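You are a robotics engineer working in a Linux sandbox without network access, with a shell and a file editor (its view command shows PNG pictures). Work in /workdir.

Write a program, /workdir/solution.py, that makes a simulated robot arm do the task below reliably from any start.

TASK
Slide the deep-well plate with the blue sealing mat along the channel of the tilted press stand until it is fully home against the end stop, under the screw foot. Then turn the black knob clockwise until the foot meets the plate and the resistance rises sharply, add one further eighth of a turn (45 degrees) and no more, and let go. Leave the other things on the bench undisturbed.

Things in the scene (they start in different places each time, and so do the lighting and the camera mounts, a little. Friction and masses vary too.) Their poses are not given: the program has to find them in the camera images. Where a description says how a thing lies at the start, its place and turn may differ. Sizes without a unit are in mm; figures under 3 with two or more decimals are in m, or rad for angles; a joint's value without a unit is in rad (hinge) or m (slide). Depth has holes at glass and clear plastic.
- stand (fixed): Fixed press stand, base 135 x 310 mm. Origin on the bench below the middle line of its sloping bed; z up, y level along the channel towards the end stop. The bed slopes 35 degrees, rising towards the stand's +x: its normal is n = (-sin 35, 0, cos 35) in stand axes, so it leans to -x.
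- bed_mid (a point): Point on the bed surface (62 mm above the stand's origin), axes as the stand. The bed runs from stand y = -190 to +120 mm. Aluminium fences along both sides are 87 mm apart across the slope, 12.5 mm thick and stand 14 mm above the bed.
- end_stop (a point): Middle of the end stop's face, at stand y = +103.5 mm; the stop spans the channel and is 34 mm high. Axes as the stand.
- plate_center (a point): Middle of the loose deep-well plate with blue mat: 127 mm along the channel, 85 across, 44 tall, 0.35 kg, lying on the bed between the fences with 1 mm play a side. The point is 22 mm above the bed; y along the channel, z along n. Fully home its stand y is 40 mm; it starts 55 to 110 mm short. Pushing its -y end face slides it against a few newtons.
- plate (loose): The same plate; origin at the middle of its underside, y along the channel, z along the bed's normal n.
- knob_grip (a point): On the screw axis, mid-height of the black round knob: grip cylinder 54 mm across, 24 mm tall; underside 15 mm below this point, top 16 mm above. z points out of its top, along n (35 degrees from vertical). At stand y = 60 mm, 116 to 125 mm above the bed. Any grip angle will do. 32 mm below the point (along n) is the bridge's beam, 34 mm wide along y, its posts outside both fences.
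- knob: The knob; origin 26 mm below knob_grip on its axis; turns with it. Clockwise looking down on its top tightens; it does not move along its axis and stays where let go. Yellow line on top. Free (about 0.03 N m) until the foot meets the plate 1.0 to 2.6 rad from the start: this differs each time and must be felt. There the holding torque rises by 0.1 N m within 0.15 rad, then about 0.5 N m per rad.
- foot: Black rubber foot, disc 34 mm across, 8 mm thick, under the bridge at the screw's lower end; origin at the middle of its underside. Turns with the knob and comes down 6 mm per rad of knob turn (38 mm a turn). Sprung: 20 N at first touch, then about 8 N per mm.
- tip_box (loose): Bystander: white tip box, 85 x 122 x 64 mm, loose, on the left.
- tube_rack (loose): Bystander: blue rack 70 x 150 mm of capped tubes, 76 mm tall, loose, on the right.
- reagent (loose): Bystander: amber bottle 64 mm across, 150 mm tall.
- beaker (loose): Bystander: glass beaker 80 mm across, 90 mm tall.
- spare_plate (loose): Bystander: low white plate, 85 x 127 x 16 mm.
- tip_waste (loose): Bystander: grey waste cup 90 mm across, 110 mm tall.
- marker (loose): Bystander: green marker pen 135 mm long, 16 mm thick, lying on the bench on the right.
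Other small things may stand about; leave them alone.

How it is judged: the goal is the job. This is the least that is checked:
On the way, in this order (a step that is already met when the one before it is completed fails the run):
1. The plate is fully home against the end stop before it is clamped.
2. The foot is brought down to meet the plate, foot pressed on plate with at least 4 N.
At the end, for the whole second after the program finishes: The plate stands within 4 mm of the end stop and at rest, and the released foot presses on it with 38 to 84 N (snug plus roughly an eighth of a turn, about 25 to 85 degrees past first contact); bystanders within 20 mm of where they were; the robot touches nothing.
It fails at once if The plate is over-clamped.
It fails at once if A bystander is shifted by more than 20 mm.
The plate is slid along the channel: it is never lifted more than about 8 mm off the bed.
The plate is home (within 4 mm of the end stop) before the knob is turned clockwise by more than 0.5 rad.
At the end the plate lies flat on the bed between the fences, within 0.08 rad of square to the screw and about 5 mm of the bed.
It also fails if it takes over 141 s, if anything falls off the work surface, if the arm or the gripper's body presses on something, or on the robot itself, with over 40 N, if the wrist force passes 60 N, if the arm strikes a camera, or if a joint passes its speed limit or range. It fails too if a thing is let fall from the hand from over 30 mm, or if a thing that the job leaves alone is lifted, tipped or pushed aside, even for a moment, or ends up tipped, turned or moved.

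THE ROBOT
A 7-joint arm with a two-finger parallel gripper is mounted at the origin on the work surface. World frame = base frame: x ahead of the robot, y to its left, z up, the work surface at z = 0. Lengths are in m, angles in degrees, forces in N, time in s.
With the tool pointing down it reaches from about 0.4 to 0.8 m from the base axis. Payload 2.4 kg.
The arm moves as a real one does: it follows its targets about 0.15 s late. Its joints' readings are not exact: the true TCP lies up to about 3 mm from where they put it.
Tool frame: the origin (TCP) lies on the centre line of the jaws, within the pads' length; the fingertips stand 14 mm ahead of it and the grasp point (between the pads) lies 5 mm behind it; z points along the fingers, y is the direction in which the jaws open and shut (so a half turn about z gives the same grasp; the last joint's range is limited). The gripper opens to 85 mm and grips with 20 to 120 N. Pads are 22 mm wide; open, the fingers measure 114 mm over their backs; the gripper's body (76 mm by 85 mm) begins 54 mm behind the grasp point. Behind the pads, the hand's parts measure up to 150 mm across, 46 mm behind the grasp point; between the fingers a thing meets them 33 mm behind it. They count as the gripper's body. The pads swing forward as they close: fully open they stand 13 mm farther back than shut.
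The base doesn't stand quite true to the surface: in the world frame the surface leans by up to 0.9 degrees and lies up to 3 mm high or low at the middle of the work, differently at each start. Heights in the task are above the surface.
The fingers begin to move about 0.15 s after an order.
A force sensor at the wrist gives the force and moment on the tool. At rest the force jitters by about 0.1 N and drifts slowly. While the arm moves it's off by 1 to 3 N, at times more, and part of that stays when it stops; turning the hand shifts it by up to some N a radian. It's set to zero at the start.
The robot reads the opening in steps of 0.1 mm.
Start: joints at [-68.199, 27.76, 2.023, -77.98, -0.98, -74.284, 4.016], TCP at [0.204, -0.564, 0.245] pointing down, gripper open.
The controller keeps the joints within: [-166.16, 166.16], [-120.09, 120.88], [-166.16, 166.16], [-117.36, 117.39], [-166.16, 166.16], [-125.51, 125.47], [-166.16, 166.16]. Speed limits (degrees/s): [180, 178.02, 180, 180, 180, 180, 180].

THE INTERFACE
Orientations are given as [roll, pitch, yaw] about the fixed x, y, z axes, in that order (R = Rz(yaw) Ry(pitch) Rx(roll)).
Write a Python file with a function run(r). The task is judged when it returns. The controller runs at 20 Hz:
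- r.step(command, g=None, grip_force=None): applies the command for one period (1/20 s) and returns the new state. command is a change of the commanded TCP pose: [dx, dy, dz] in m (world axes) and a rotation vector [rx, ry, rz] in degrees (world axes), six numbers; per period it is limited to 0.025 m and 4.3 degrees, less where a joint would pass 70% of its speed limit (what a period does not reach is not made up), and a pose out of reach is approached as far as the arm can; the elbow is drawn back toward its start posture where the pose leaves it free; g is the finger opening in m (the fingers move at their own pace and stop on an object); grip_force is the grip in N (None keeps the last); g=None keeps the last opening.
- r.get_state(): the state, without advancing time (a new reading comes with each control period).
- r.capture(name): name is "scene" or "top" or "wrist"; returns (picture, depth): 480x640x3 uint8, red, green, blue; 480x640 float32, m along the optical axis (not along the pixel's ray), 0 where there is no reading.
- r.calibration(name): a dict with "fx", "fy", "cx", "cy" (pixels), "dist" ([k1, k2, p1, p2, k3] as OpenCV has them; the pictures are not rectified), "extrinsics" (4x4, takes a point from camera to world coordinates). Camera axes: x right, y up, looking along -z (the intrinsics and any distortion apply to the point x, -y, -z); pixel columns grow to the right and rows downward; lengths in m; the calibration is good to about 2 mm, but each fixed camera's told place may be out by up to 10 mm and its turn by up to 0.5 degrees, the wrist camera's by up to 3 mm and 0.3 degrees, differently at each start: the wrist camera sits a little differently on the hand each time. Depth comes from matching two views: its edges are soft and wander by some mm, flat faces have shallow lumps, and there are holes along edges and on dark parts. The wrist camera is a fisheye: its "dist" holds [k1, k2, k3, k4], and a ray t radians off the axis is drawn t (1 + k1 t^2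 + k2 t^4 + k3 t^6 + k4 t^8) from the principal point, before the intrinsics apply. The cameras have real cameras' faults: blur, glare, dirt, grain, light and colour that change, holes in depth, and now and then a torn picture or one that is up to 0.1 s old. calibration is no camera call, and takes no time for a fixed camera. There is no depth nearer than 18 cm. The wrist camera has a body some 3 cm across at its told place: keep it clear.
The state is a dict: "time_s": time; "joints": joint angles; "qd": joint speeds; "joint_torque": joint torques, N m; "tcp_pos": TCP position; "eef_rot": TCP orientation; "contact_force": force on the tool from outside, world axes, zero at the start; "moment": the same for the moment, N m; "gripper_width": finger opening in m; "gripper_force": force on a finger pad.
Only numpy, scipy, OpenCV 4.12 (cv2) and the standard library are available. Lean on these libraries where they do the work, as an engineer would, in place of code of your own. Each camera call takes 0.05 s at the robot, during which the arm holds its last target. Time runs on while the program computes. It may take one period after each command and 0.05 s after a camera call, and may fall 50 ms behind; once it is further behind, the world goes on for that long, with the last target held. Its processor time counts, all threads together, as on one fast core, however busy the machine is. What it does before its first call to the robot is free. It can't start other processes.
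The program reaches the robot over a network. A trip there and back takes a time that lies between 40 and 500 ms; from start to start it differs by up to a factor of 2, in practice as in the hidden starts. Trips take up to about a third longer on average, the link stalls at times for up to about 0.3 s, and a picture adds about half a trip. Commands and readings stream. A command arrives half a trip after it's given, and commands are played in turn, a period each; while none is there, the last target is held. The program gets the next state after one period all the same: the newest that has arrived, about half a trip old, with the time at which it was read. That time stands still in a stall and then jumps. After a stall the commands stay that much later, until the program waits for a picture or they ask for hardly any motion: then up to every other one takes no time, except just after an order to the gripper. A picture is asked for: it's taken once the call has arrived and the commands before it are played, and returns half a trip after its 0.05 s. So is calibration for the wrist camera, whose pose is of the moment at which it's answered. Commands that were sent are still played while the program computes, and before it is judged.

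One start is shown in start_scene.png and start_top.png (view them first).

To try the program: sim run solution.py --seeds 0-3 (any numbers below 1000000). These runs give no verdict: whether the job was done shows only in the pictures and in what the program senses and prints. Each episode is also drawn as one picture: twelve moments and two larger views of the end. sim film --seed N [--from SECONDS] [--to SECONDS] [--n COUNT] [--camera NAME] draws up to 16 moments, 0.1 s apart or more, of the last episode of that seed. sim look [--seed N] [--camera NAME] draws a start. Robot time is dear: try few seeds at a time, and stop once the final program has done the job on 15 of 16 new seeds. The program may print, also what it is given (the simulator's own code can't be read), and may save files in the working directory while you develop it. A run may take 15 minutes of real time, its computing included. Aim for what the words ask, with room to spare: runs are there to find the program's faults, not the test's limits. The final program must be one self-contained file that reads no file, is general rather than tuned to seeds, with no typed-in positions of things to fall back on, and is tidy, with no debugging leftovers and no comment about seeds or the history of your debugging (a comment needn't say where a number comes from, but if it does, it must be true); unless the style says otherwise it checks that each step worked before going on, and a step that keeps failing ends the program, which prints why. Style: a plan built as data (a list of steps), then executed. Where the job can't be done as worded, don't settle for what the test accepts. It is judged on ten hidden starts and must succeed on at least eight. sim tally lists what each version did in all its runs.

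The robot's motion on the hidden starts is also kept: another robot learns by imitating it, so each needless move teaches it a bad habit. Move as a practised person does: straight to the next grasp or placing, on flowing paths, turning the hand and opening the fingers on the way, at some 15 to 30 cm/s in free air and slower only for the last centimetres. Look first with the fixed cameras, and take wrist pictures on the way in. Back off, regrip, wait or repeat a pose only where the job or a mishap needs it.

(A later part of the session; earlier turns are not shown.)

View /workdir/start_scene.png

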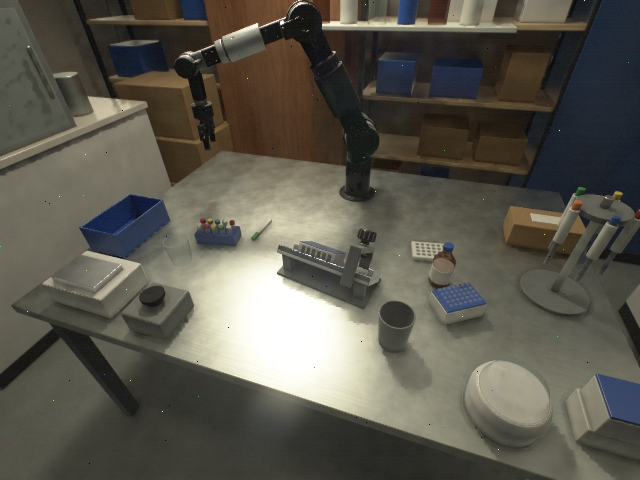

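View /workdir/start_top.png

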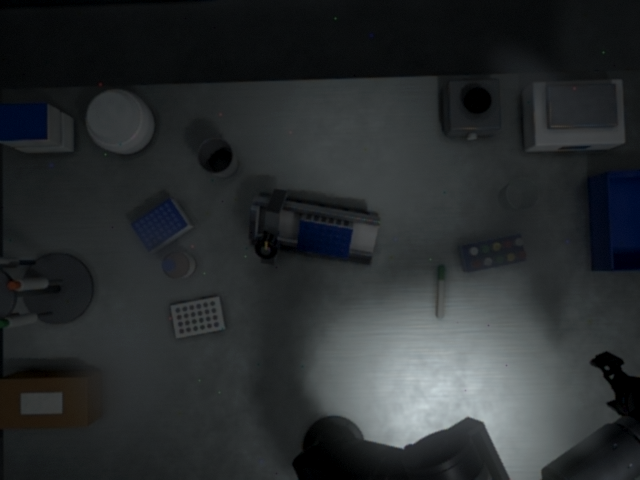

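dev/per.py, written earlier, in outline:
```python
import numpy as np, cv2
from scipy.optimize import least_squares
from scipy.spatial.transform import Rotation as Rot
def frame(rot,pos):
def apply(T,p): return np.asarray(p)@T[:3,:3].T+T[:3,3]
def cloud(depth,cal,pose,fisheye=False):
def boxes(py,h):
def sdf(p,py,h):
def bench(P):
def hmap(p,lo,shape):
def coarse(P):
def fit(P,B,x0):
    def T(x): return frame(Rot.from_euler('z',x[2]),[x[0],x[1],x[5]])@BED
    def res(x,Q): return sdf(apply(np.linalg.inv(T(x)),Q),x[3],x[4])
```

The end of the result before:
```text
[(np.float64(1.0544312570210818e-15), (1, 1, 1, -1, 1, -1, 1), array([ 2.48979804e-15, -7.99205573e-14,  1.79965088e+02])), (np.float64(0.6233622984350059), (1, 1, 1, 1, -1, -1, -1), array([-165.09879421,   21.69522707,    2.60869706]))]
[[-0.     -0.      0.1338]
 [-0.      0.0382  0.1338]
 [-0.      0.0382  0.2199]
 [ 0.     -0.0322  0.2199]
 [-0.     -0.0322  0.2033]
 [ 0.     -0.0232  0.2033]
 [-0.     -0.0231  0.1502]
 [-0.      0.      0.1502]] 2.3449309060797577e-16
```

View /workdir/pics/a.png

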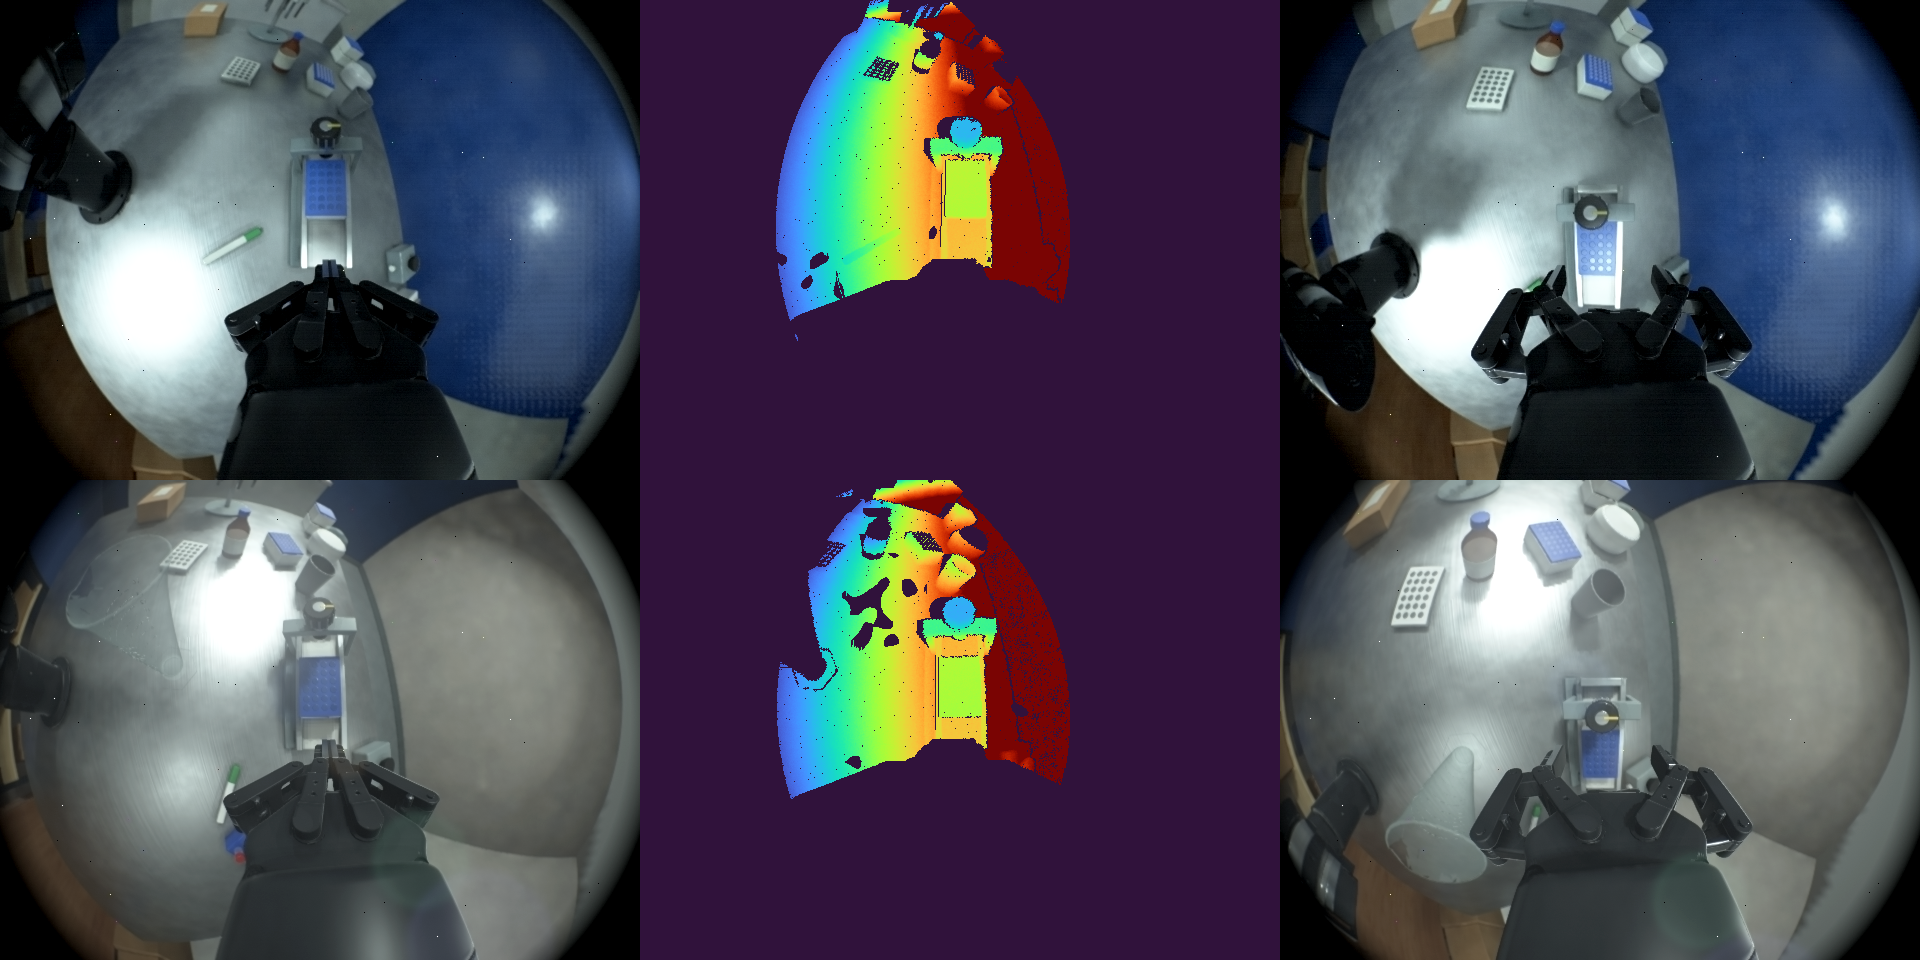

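```bash
cd /workdir; cat > dev/kin.py <<'E'
import numpy as np
from scipy.spatial.transform import Rotation as Rot
AX=np.array([[0,0,1],[0,1,0],[0,0,1],[0,-1,0],[0,0,1],[0,-1,0],[0,0,1.]])
LK=np.array([[0,0,.2676],[0,.0764,0],[0,0,.4398],[0,-.0644,0],[0,0,.4066],[0,-.0463,0],[0,0,.3004]])
LO=np.radians([-166.16,-120.09,-166.16,-117.36,-166.16,-125.51,-166.16]);HI=-LO
Q0=np.radians([-68.199, 27.76, 2.023, -77.98, -0.98, -74.284, 4.016])
import cv2
def fk(q,jac=False):
    R=np.eye(3);p=np.zeros(3);ax=[];ps=[]
    for a,l,t in zip(AX,LK,q):
        R=R@cv2.Rodrigues(a*t)[0];ax.append(R@a);ps.append(p);p=p+R@l
    T=np.eye(4);T[:3,:3]=R@np.diag([-1,-1,1]);T[:3,3]=p
    if not jac: return T
    ax=np.array(ax);return T,np.r_[np.cross(ax,p-np.array(ps)).T,ax.T],np.array(ps)
E
cat > dev/k2.py <<'E'
import sys;sys.path.insert(0,'dev')
from per import *
from kin import *
import pickle,glob
np.set_printoptions(precision=3,suppress=True,linewidth=200)
print(fk(Q0))
for x in (.49,.52,.55,.58,.61):
    n=BED[:3,2];K=np.array([x,.0,.062])+.125*n
    def res(q):
        T=fk(q);return np.r_[T[:3,3]-K,(T[:3,2]+n)*.3]
    rng=np.random.default_rng(0)
    s=min((least_squares(res,rng.uniform(LO,HI)*.8,bounds=(LO,HI)) for _ in range(12)),key=lambda s:s.cost)
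    print(x,np.linalg.norm(s.fun),np.degrees(s.x))
d=pickle.load(open('data/m_0.679.pkl','rb'))
for T,s in d['log'][::4]:
    print('%.2f'%s['time_s'],s['joints'].round(0),s['contact_force'].round(2),s['moment'],s['joint_torque'][6:])
E
python3 dev/k2.py
```

```text
[[ 0.339 -0.941 -0.     0.204]
 [-0.941 -0.339  0.    -0.564]
 [-0.     0.    -1.     0.245]
 [ 0.     0.     0.     1.   ]]
0.49 0.04163531433839586 [ 116.58   -47.752  -75.106 -117.36   107.261   67.104   28.35 ]
0.52 0.022559623475775455 [ 118.238  -47.593  -77.665 -117.36   103.601   64.446   28.35 ]
0.55 0.0032610482245228737 [ 120.018  -47.953  -79.863 -117.36    99.42    62.564   28.35 ]
0.58 1.7662529229519665e-10 [  46.55    22.767  -48.667 -117.276   51.723  -17.506  114.086]
0.61 4.496887959001461e-11 [ 53.895  58.429  78.95  109.798 -92.135 -71.464  31.959]
0.83 [-68.  28.   2. -78.  -1. -74.   4.] [-0.   -0.13 -0.03] [0.004 0.004 0.006] [-0.017]
1.03 [-68.  28.   2. -78.  -1. -74.   4.] [ 0.11  0.01 -0.02] [-0.003  0.    -0.013] [-0.007]
1.23 [-68.  28.   2. -78.  -1. -74.   4.] [-0.06  0.   -0.05] [-0.015 -0.009  0.011] [-0.02]
1.44 [-68.  28.   2. -78.  -1. -74.   4.] [-0.15 -0.39 -0.34] [-0.01   0.025 -0.005] [-0.171]
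1.58 [-68.  27.   3. -79.  -1. -74.   2.] [-0.5   0.16 -0.09] [-0.014  0.036 -0.006] [-0.133]
1.84 [-66.  25.   4. -81.  -2. -74.  -4.] [ 0.52 -0.36 -0.44] [-0.031  0.019 -0.003] [-0.226]
2.05 [-64.  23.   7. -84.  -3. -73. -12.] [ 0.1  -0.62  0.12] [-0.03   0.022 -0.002] [-0.161]
2.20 [-62.  22.   8. -85.  -3. -73. -18.] [-0.23  1.17 -0.7 ] [ 0.008  0.019 -0.004] [-0.147]
2.43 [-59.  20.  11. -88.  -4. -73. -28.] [-0.65  0.69  0.07] [-0.007 -0.001 -0.017] [-0.152]
2.64 [-56.  19.  13. -89.  -4. -72. -37.] [-0.25  0.4  -0.43] [ 0.013 -0.002 -0.012] [-0.178]
2.79 [-54.  18.  15. -90.  -5. -72. -44.] [ 0.04  1.01 -1.51] [ 0.007 -0.01  -0.   ] [-0.219]
3.02 [-52.  15.  16. -95.  -2. -65. -56.] [-0.24  0.68 -0.08] [0.013 0.066 0.001] [-0.192]
3.24 [ -52.   12.   17. -100.    4.  -58.  -70.] [-0.43  0.24 -0.32] [-0.008  0.131  0.015] [-0.214]
3.45 [ -51.   10.   18. -104.   11.  -51.  -85.] [-1.18  1.86  0.27] [-0.014  0.216  0.009] [-0.244]
3.65 [ -51.    9.   19. -106.   20.  -46. -103.] [-0.91  0.29 -0.27] [-0.041  0.281 -0.001] [-0.204]
6.24 [ -52.   13.   21. -109.   43.  -43. -147.] [-1.22  0.98  0.01] [-0.185  0.362  0.005] [-0.112]
6.46 [ -52.   13.   21. -109.   43.  -43. -147.] [-1.24  0.94  0.06] [-0.181  0.384  0.007] [-0.066]
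6.67 [ -52.   13.   21. -109.   43.  -43. -147.] [-1.41  0.7  -0.09] [-0.204  0.393 -0.005] [0.146]
6.83 [ -51.   13.   20. -109.   43.  -42. -146.] [-1.03  0.09  0.03] [-0.202  0.365 -0.016] [0.119]
7.01 [ -47.   11.   19. -111.   42.  -39. -142.] [-1.16  0.19 -0.18] [-0.177  0.374 -0.022] [0.165]
7.26 [ -36.    6.   17. -115.   34.  -31. -127.] [-1.47  0.3   0.13] [-0.111  0.357 -0.005] [0.281]
7.47 [ -19.    4.   10. -117.   19.  -25. -106.] [-1.28  1.03 -0.31] [-0.052  0.355  0.027] [0.216]
8.94 [  16.    7.   -7. -117.  -22.  -24.  -53.] [-1.34  0.9  -0.45] [0.036 0.36  0.012] [0.104]
9.12 [  16.    7.   -7. -117.  -22.  -24.  -53.] [-1.23  0.84 -0.51] [ 0.04   0.361 -0.01 ] [0.1]
9.35 [  16.    7.   -7. -117.  -22.  -24.  -53.] [-1.12  1.1  -0.28] [ 0.032  0.346 -0.   ] [0.204]
9.54 [  17.    7.   -8. -116.  -22.  -24.  -51.] [-1.31  0.67 -0.73] [ 0.049  0.352 -0.001] [0.148]
9.74 [  18.    7.   -9. -116.  -22.  -24.  -45.] [-0.8   0.94 -0.7 ] [ 0.035  0.354 -0.   ] [0.213]
9.88 [  19.    8.  -11. -116.  -21.  -24.  -37.] [-1.15  1.12 -0.84] [0.053 0.356 0.002] [0.159]
10.12 [  22.    8.  -13. -116.  -21.  -24.  -24.] [-0.76  0.81 -0.33] [ 0.047  0.342 -0.016] [0.183]
10.34 [  24.    9.  -16. -115.  -20.  -23.  -10.] [-0.78  1.25  0.04] [0.036 0.348 0.01 ] [0.157]
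10.53 [  27.    9.  -19. -115.  -20.  -23.    3.] [-0.64  1.38 -0.28] [ 0.049  0.363 -0.013] [0.157]
10.76 [  30.   10.  -22. -114.  -19.  -23.   17.] [-0.3   1.23 -0.11] [ 0.056  0.366 -0.006] [0.205]
10.95 [  33.   11.  -24. -114.  -18.  -23.   30.] [-0.17  0.56  0.38] [ 0.054  0.379 -0.004] [0.225]
11.15 [  35.   12.  -27. -113.  -16.  -23.   42.] [-0.53  1.11  0.2 ] [ 0.058  0.382 -0.011] [0.184]
11.36 [  38.   13.  -31. -113.  -14.  -23.   55.] [-0.59  0.05 -0.09] [0.053 0.382 0.006] [0.215]
11.50 [  40.   14.  -33. -112.  -12.  -23.   63.] [-0.38  0.35  0.17] [0.063 0.384 0.   ] [0.185]
11.74 [  43.   15.  -36. -111.   -9.  -23.   77.] [-0.12  0.64  0.82] [ 0.069  0.379 -0.012] [0.144]
11.94 [  46.   16.  -39. -110.   -5.  -23.   87.] [ 0.01 -0.33  0.88] [0.082 0.37  0.017] [0.198]
```

```bash
cd /workdir; cat > dev/t2.py <<'E'
import sys;sys.path.insert(0,'dev')
from per import *
import pickle,glob,time
np.set_printoptions(precision=4,suppress=True,linewidth=200)
def fit6(P,bed,py,h):
    Q=apply(np.linalg.inv(bed),P);Q=Q[(abs(Q[:,0])<.2)&(abs(Q[:,1]+.03)<.22)]
    def D(x): return frame(Rot.from_rotvec(x[3:6]),x[:3])
    def res(x,Q):
        p=apply(np.linalg.inv(D(x)),Q);return np.minimum(sdf(p,x[6],x[7]),apply(BED,p)[:,2]*1.0)
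    x=np.r_[np.zeros(6),py,h];Q=Q[abs(res(x,Q))<.025];Q=Q[::3]
    for fs in (.004,.0015):
        s=least_squares(res,x,args=(Q,),loss='cauchy',f_scale=fs,x_scale=[1,1,1,8,8,8,1,1],max_nfev=25);x=s.x
    return x,bed@D(x),np.median(abs(s.fun)),len(Q)
rows=[]
for f in sorted(glob.glob('data/m_*.pkl')):
  d=pickle.load(open(f,'rb'));A=[]
  for k,((im,dp),st,c,cmd) in enumerate(d['w']):
    P,v,u=cloud(dp,c,c['extrinsics'],True)
    x,T,q,n=fit6(P,d['bed'],-.035,.12)
    print(x,'knob',apply(T,[0,.06,x[7]]),q,n, Rot.from_matrix((T@np.linalg.inv(BED))[:3,:3]).as_euler('xyz',degrees=True))
    A.append((apply(np.linalg.inv(T),P),im[v,u]))
  row=[]
  P=np.vstack([a[0] for a in A[:2]]);C=np.vstack([a[1] for a in A[:2]])
  for (i,j,m) in ((0,2,(P[:,1]>.03)&(P[:,1]<.09)),(1,2,abs(P[:,0])<.02),(0,1,P[:,2]>.02)):
    im=np.full((800,660,3),255,np.uint8)
    for k in range(0,800,20): im[k]=220
    for k in range(10,660,20): im[:,k]=220
    im[400]=100;im[:,330]=100
    ok=m&(abs(P[:,i])<.16)&(abs(P[:,j])<.199)
    im[(400-P[ok,j]*2000).astype(int),(330+P[ok,i]*2000).astype(int)]=(200,0,0);row.append(im)
  rows.append(np.hstack(row))
cv2.imwrite('pics/a.png',np.vstack(rows))
E
python3 dev/t2.py
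```

View /workdir/pics/a.png

```text
[ 0.0137  0.0024 -0.0039 -0.0638 -0.0197 -0.0957 -0.0107  0.1371] knob [0.4437 0.0032 0.1744] 0.0012771401602307692 6784 [ -0.0792  -1.21   -17.1575]
[ 0.0091 -0.0068 -0.0076 -0.0807 -0.0074 -0.1201 -0.0082  0.137 ] knob [ 0.4441 -0.0042  0.1697] 0.001294262545376068 6592 [ -0.1029  -0.5142 -18.8606]
[ 0.0139  0.0035 -0.0072 -0.0249 -0.0123 -0.0241 -0.0212  0.1648] knob [0.4248 0.0035 0.1942] 0.0010194225772940588 5305 [ -0.6675  -0.7828 -12.5161]
[ 0.0098  0.0092 -0.0093 -0.0118  0.0003 -0.0448 -0.0171  0.134 ] knob [0.4428 0.0032 0.1676] 0.0010511539234896988 5530 [  0.6168  -0.0349 -13.0648]
[-0.0079  0.0038 -0.0065  0.0162 -0.0134  0.0197 -0.0544  0.1178] knob [0.6176 0.012  0.1572] 0.0008916861719332567 6127 [ 0.82   -0.9852 -8.9809]
[-0.0083 -0.0027 -0.0061  0.001   0.0034  0.0002 -0.0548  0.1178] knob [0.6192 0.007  0.1583] 0.0008570068996737734 6007 [  0.7595  -0.0043 -10.3877]
[-0.007  -0.0033 -0.005  -0.0159  0.0017 -0.002  -0.0541  0.1176] knob [0.6205 0.008  0.159 ] 0.0009239780892868962 4661 [  0.0434  -0.0934 -11.0463]
[-0.0133  0.0001 -0.0058 -0.0042  0.0068 -0.0361 -0.0553  0.1178] knob [0.6179 0.0106 0.1569] 0.0009278090270166822 6431 [  1.7069   0.2314 -12.2536]
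```

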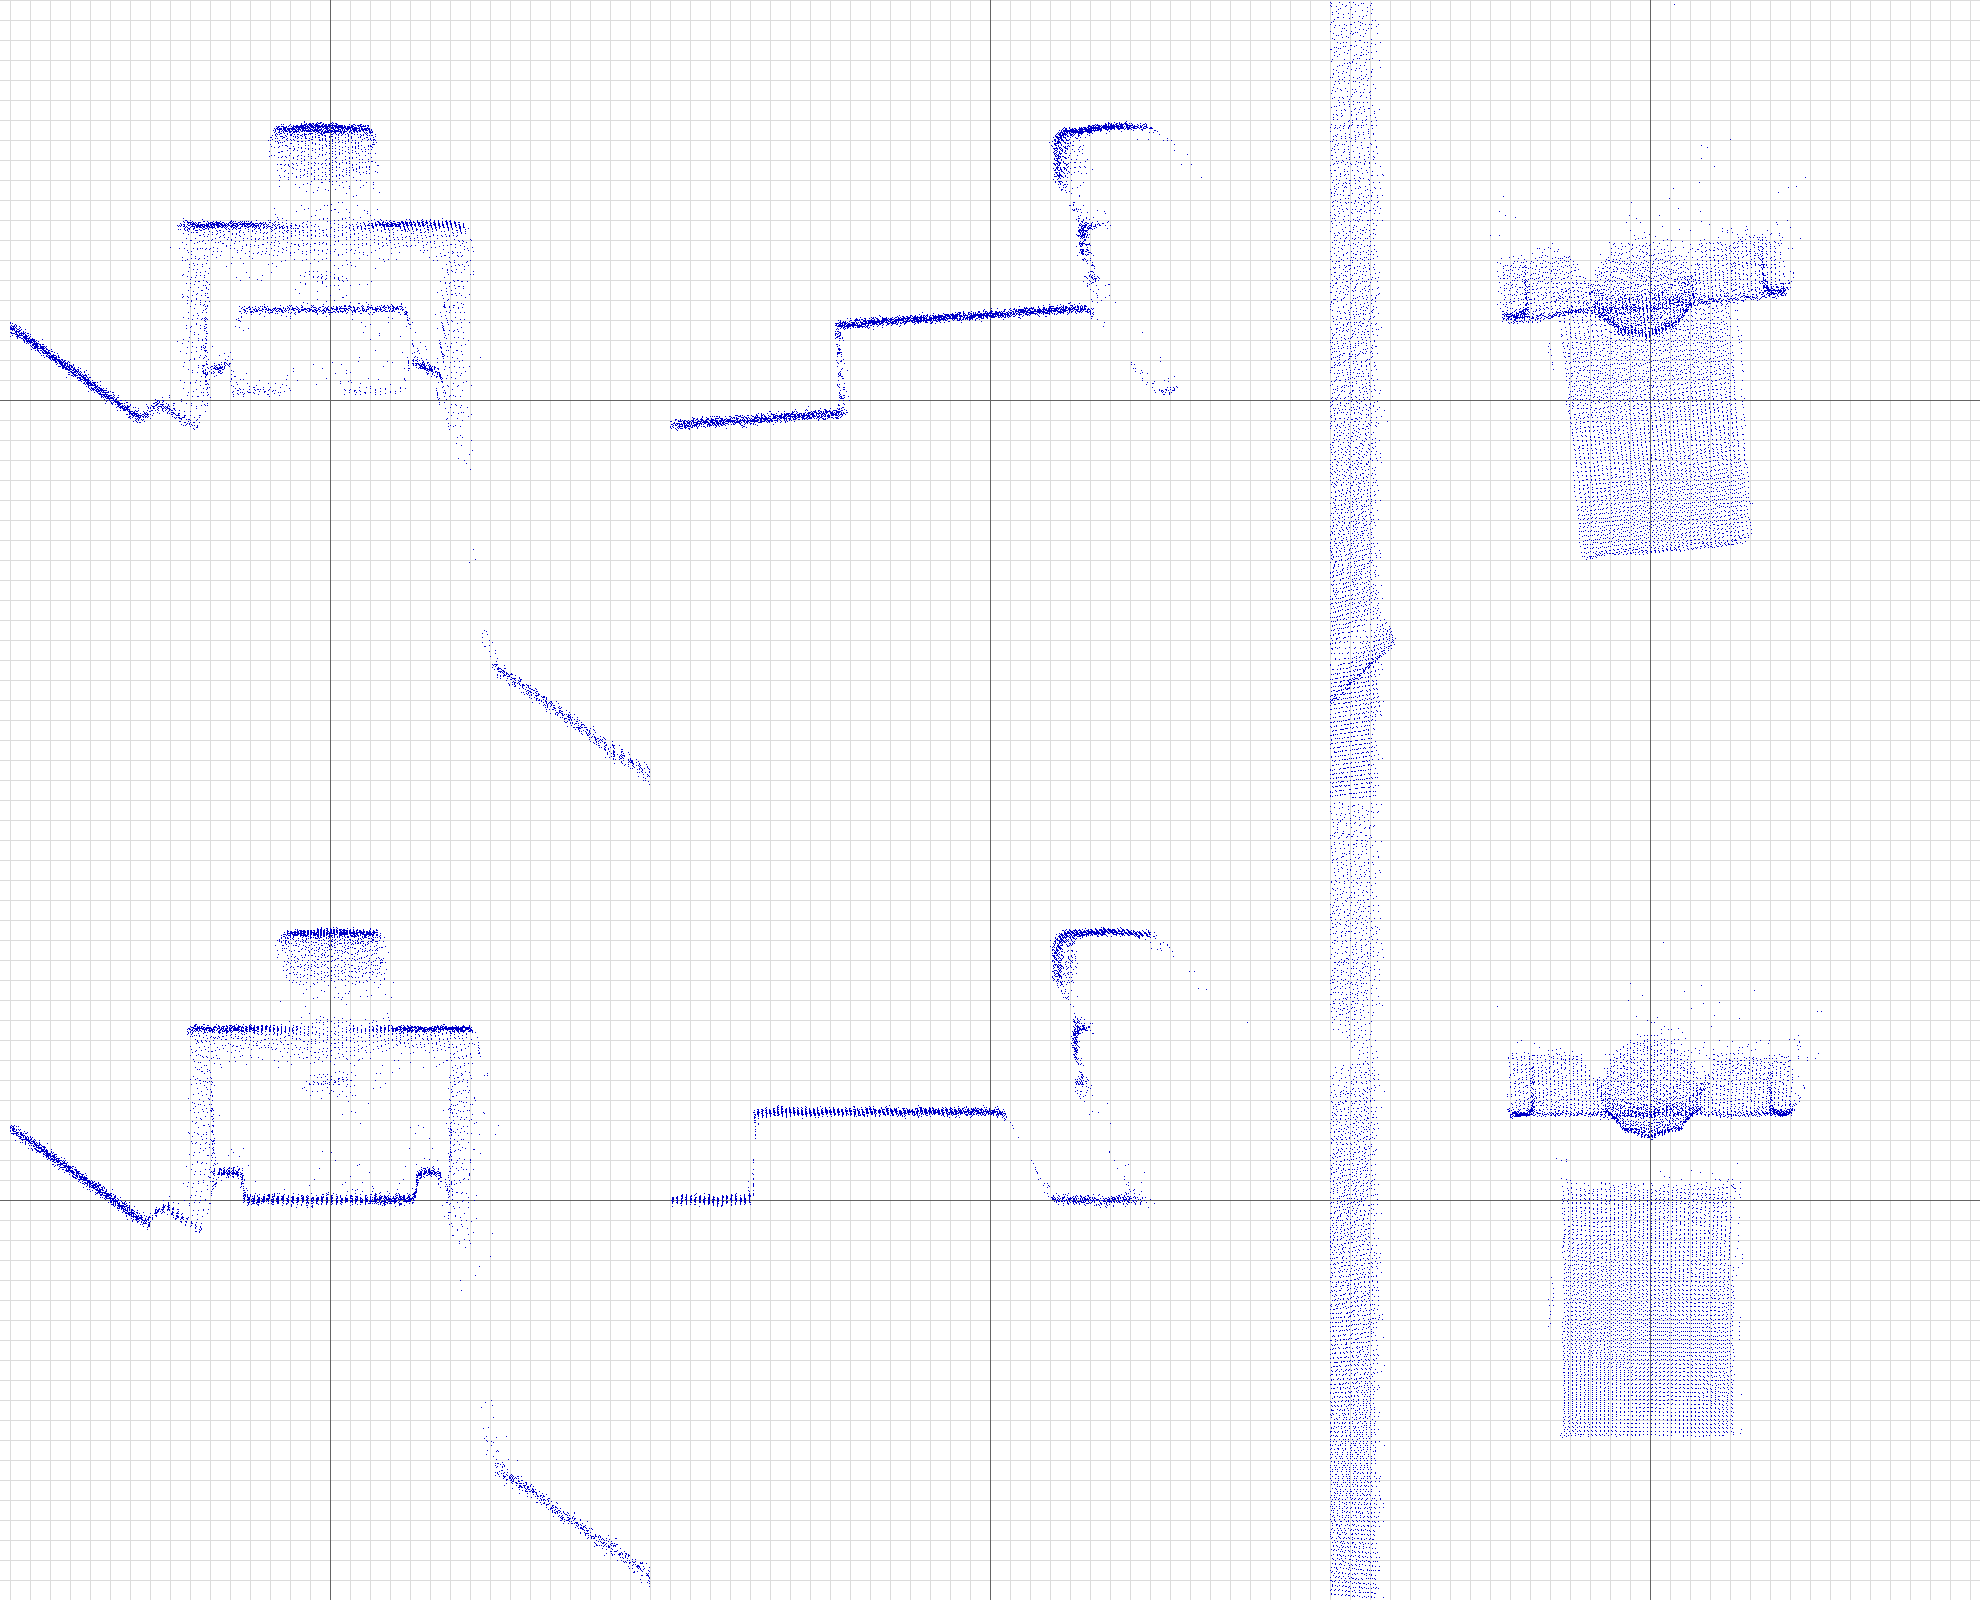

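```bash
cd /workdir; cat > dev/icp.py <<'E'
from per import *
from scipy.spatial import cKDTree
FIXED,PLATE,BRIDGE=0,1,2
def box(lo,hi,step=.003):
    lo,hi=np.array(lo),np.array(hi);out=[]
    for ax in range(3):
        for side,sign in((lo,-1),(hi,1)):
            t=[[side[k]] if k==ax else np.arange(lo[k]+step/2,hi[k],step) for k in range(3)]
            p=np.stack(np.meshgrid(*t),-1).reshape(-1,3)
            out.append(np.c_[p,np.tile(sign*np.eye(3)[ax],(len(p),1))])
    return np.vstack(out)
def knob():
    a,w=np.meshgrid(np.arange(0,2*np.pi,.1),np.arange(-.012,.013,.003));a,w=a.ravel(),w.ravel()
    side=np.c_[.027*np.cos(a),.06+.027*np.sin(a),w,np.cos(a),np.sin(a),0*a]
    top=box([-.027,.033,0],[.027,.087,.016]);top=top[(top[:,5]>0)&(np.hypot(top[:,0],top[:,1]-.06)<.027)]
    return np.vstack([side,top])
def model():
    g=box([-.2,-.25,-.01],[.15,.17,0],.006);g=g[(g[:,5]>0)&(abs(g[:,0])>.075)]
    I=np.linalg.inv(BED);g=np.c_[apply(I,g[:,:3]),g[:,3:]@I[:3,:3].T]
    parts=[(FIXED,g),(FIXED,box([-.056,-.19,-.01],[.056,.12,0])),
      (FIXED,box([-.056,-.19,0],[-.0435,.12,.014])),(FIXED,box([.0435,-.19,0],[.056,.12,.014])),
      (FIXED,box([-.0435,.1035,0],[.0435,.115,.034])),
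      (FIXED,box([-.071,.043,-.01],[-.059,.077,.075])),(FIXED,box([.059,.043,-.01],[.071,.077,.075])),
      (PLATE,box([-.0425,-.0635,0],[.0425,.0635,.044])),
      (BRIDGE,box([-.071,.043,-.047],[.071,.077,-.032])),(BRIDGE,knob())]
    return np.vstack([p for _,p in parts]),np.concatenate([np.full(len(p),t) for t,p in parts])
M,TAG=model()
def grid(depth,cal,pose):
    v,u=np.mgrid[:480,:640]
    P=np.full((480,640,3),np.nan);p,v,u=cloud(depth,cal,pose,True);P[v,u]=p
    du=P[2:-2,4:]-P[2:-2,:-4];dv=P[4:,2:-2]-P[:-4,2:-2]
    N=np.cross(dv,du).reshape(-1,3);P=P[2:-2,2:-2].reshape(-1,3)
    ok=np.isfinite(N[:,0]+P[:,0]);P,N=P[ok],N[ok];N/=np.linalg.norm(N,axis=1)[:,None]
    ray=pose[:3,3]-P;ray/=np.linalg.norm(ray,axis=1)[:,None]
    ok=(N*ray).sum(1)>.25
    return P[ok],N[ok]
def icp(P,N,eye,bed,py,h,verbose=False):
    q=apply(np.linalg.inv(bed),P);ok=(abs(q[:,0])<.13)&(abs(q[:,1]+.035)<.18);P,N=P[ok],N[ok]
    for scale,stride,iters in((.012,6,4),(.005,4,3),(.002,1,3)):
        shift=np.array([[0,0,0],[0,py,0],[0,0,h]])
        m=M[:,:3]+shift[TAG];vis=((apply(np.linalg.inv(bed),eye)-m)*M[:,3:]).sum(1)>0
        lam=scale*2
        tree=cKDTree(np.c_[m[vis],lam*M[vis,3:]],balanced_tree=False,compact_nodes=False);Mv,Tv=M[vis],TAG[vis]
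        for _ in range(iters):
            q=apply(np.linalg.inv(bed),P[::stride]);nq=N[::stride]@bed[:3,:3]
            d,i=tree.query(np.c_[q,lam*nq],distance_upper_bound=3*scale+.002);ok=np.isfinite(d);i=i[ok];q=q[ok]
            shift=np.array([[0,0,0],[0,py,0],[0,0,h]]);n=Mv[i,3:];t=Tv[i]
            e=((q-Mv[i,:3]-shift[t])*n).sum(1)
            J=np.c_[n,np.cross(q,n),n[:,1]*(t==PLATE),n[:,2]*(t==BRIDGE)]
            w=1/(1+(e/scale*2)**2)
            x=np.linalg.solve(J.T@(J*w[:,None])+np.diag([1,1,1,.01,.01,.01,1,1])*.5,J.T@(w*e))
            bed=bed@frame(Rot.from_rotvec(x[3:6]),x[:3]);py+=x[6];h+=x[7]
    if verbose: print('   n',len(e),ok.mean().round(2),'info',((J**2)*w[:,None]).sum(0)[[0,1,2,6,7]].round(0))
    return bed,py,h,np.median(abs(e))
E
cat > dev/t3.py <<'E'
import sys;sys.path.insert(0,'dev')
from icp import *
import pickle,glob,time
np.set_printoptions(precision=4,suppress=True,linewidth=200)
for f in sorted(glob.glob('data/m_*.pkl')):
  d=pickle.load(open(f,'rb'));A=[]
  for k,((im,dp),st,c,cmd) in enumerate(d['w']):
    t=time.time();P,N=grid(dp,c,c['extrinsics']);t1=time.time()
    T,py,h,q=icp(P,N,c['extrinsics'][:3,3],d['bed'],-.035,.12,True)
    print(np.array([py,h,q]),'knob',apply(T,[0,.06,h]),Rot.from_matrix((T@np.linalg.inv(BED))[:3,:3]).as_euler('xyz',degrees=True),round(t1-t,2),round(time.time()-t1,2))
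E
OMP_NUM_THREADS=1 python3 dev/t3.py
cat > dev/k3.py <<'E'
import sys;sys.path.insert(0,'dev')
from kin import *
import pickle
np.set_printoptions(precision=3,suppress=True,linewidth=200)
def follow(q,T,k,W):
    for it in range(3):
        F,J,_=fk(q,True);e=np.r_[T[:3,3]-F[:3,3],cv2.Rodrigues(T[:3,:3]@F[:3,:3].T)[0].ravel()]
        Ji=np.linalg.pinv(J);q=q+Ji@e
        if it==0:q=q+(np.eye(7)-Ji@J)@(k*W*(Q0-q))
    return q
d=pickle.load(open('data/m_0.679.pkl','rb'))
for W in (np.ones(7),np.eye(7)[2],np.array([0,1,1,1,0,0,0])):
  for k in (0,.02,.05,.1,.3):
    q=Q0.copy()
    for T,s in d['log']:
        q=follow(q,T,k,W)
        if np.allclose(T,d['w'][0][3]):break
    print(W,k,np.degrees(q))
print(d['w'][1][1]['joints'])
E
python3 dev/k3.py
```

```text
   n 8612 0.86 info [ 809.  415. 4077.   88.  501.]
[-0.0185  0.1168  0.0008] knob [0.4502 0.0014 0.1581] [ -0.1438  -1.3157 -10.5115] 0.17 0.13
   n 7992 0.83 info [ 742.  363. 3800.   71.  536.]
[-0.0183  0.1169  0.0008] knob [ 0.4511 -0.0054  0.1534] [ -0.1037  -0.5228 -11.96  ] 0.08 0.13
   n 5694 0.83 info [ 423.   66. 2985.    3.  788.]
[-0.0338  0.1167  0.0008] knob [ 0.4524 -0.0024  0.1553] [ -0.6675  -0.8943 -12.5278] 0.08 0.1
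   n 7689 0.78 info [ 717.   89. 3592.    0.  202.]
[-0.035   0.1165  0.0009] knob [0.4528 0.0016 0.1532] [  0.5725   0.0035 -13.0099] 0.1 0.13
   n 7051 0.77 info [ 522.  321. 3549.    4.  590.]
[-0.0555  0.1177  0.0007] knob [0.6179 0.012  0.1571] [ 0.7959 -0.9959 -8.9379] 0.08 0.12
   n 6790 0.76 info [ 465.  331. 3412.    3.  575.]
[-0.0519  0.1177  0.0007] knob [0.6195 0.0072 0.1582] [  0.7223  -0.0438 -10.4216] 0.08 0.12
   n 4245 0.7 info [ 249.   32. 2328.    0.  784.]
[-0.035   0.1174  0.0008] knob [0.6208 0.0066 0.159 ] [ -0.1343  -0.0739 -10.8064] 0.08 0.09
   n 6339 0.73 info [ 389.   78. 3454.    0.  741.]
[-0.035   0.1176  0.0007] knob [0.6184 0.0112 0.157 ] [  1.7663   0.2815 -12.2971] 0.09 0.11
[1. 1. 1. 1. 1. 1. 1.] 0 [ -63.809   11.856   34.689 -111.13    39.967  -40.586 -143.669]
[1. 1. 1. 1. 1. 1. 1.] 0.02 [ -63.17    11.91    33.921 -110.992   40.117  -40.705 -143.838]
[1. 1. 1. 1. 1. 1. 1.] 0.05 [ -62.692   11.952   33.348 -110.888   40.23   -40.793 -143.964]
[1. 1. 1. 1. 1. 1. 1.] 0.1 [ -62.513   11.967   33.133 -110.85    40.273  -40.826 -144.011]
[1. 1. 1. 1. 1. 1. 1.] 0.3 [ -63.      11.925   33.717 -110.955   40.157  -40.736 -143.883]
[0. 0. 1. 0. 0. 0. 0.] 0 [ -63.809   11.856   34.689 -111.13    39.967  -40.586 -143.669]
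[0. 0. 1. 0. 0. 0. 0.] 0.02 [ -56.98    12.52    26.52  -109.626   41.625  -41.859 -145.439]
[0. 0. 1. 0. 0. 0. 0.] 0.05 [ -50.486   13.333   18.785 -108.143   43.352  -43.11  -147.079]
[0. 0. 1. 0. 0. 0. 0.] 0.1 [ -44.774   14.204   11.974 -106.806   45.049  -44.273 -148.526]
[0. 0. 1. 0. 0. 0. 0.] 0.3 [ -38.586   15.334    4.554 -105.333   47.129  -45.636 -150.128]
[0 1 1 1 0 0 0] 0 [ -63.809   11.856   34.689 -111.13    39.967  -40.586 -143.669]
[0 1 1 1 0 0 0] 0.02 [ -55.102   12.736   24.281 -109.202   42.106  -42.215 -145.915]
[0 1 1 1 0 0 0] 0.05 [ -46.903   13.862   14.515 -107.307   44.394  -43.831 -147.984]
[0 1 1 1 0 0 0] 0.1 [ -39.835   15.089    6.057 -105.632   46.686  -45.351 -149.8  ]
[0 1 1 1 0 0 0] 0.3 [ -32.621   16.639   -2.687 -103.9     49.428  -47.097 -151.737]
[ -52.485   13.052   21.137 -108.546   42.821  -42.841 -146.55 ]
```

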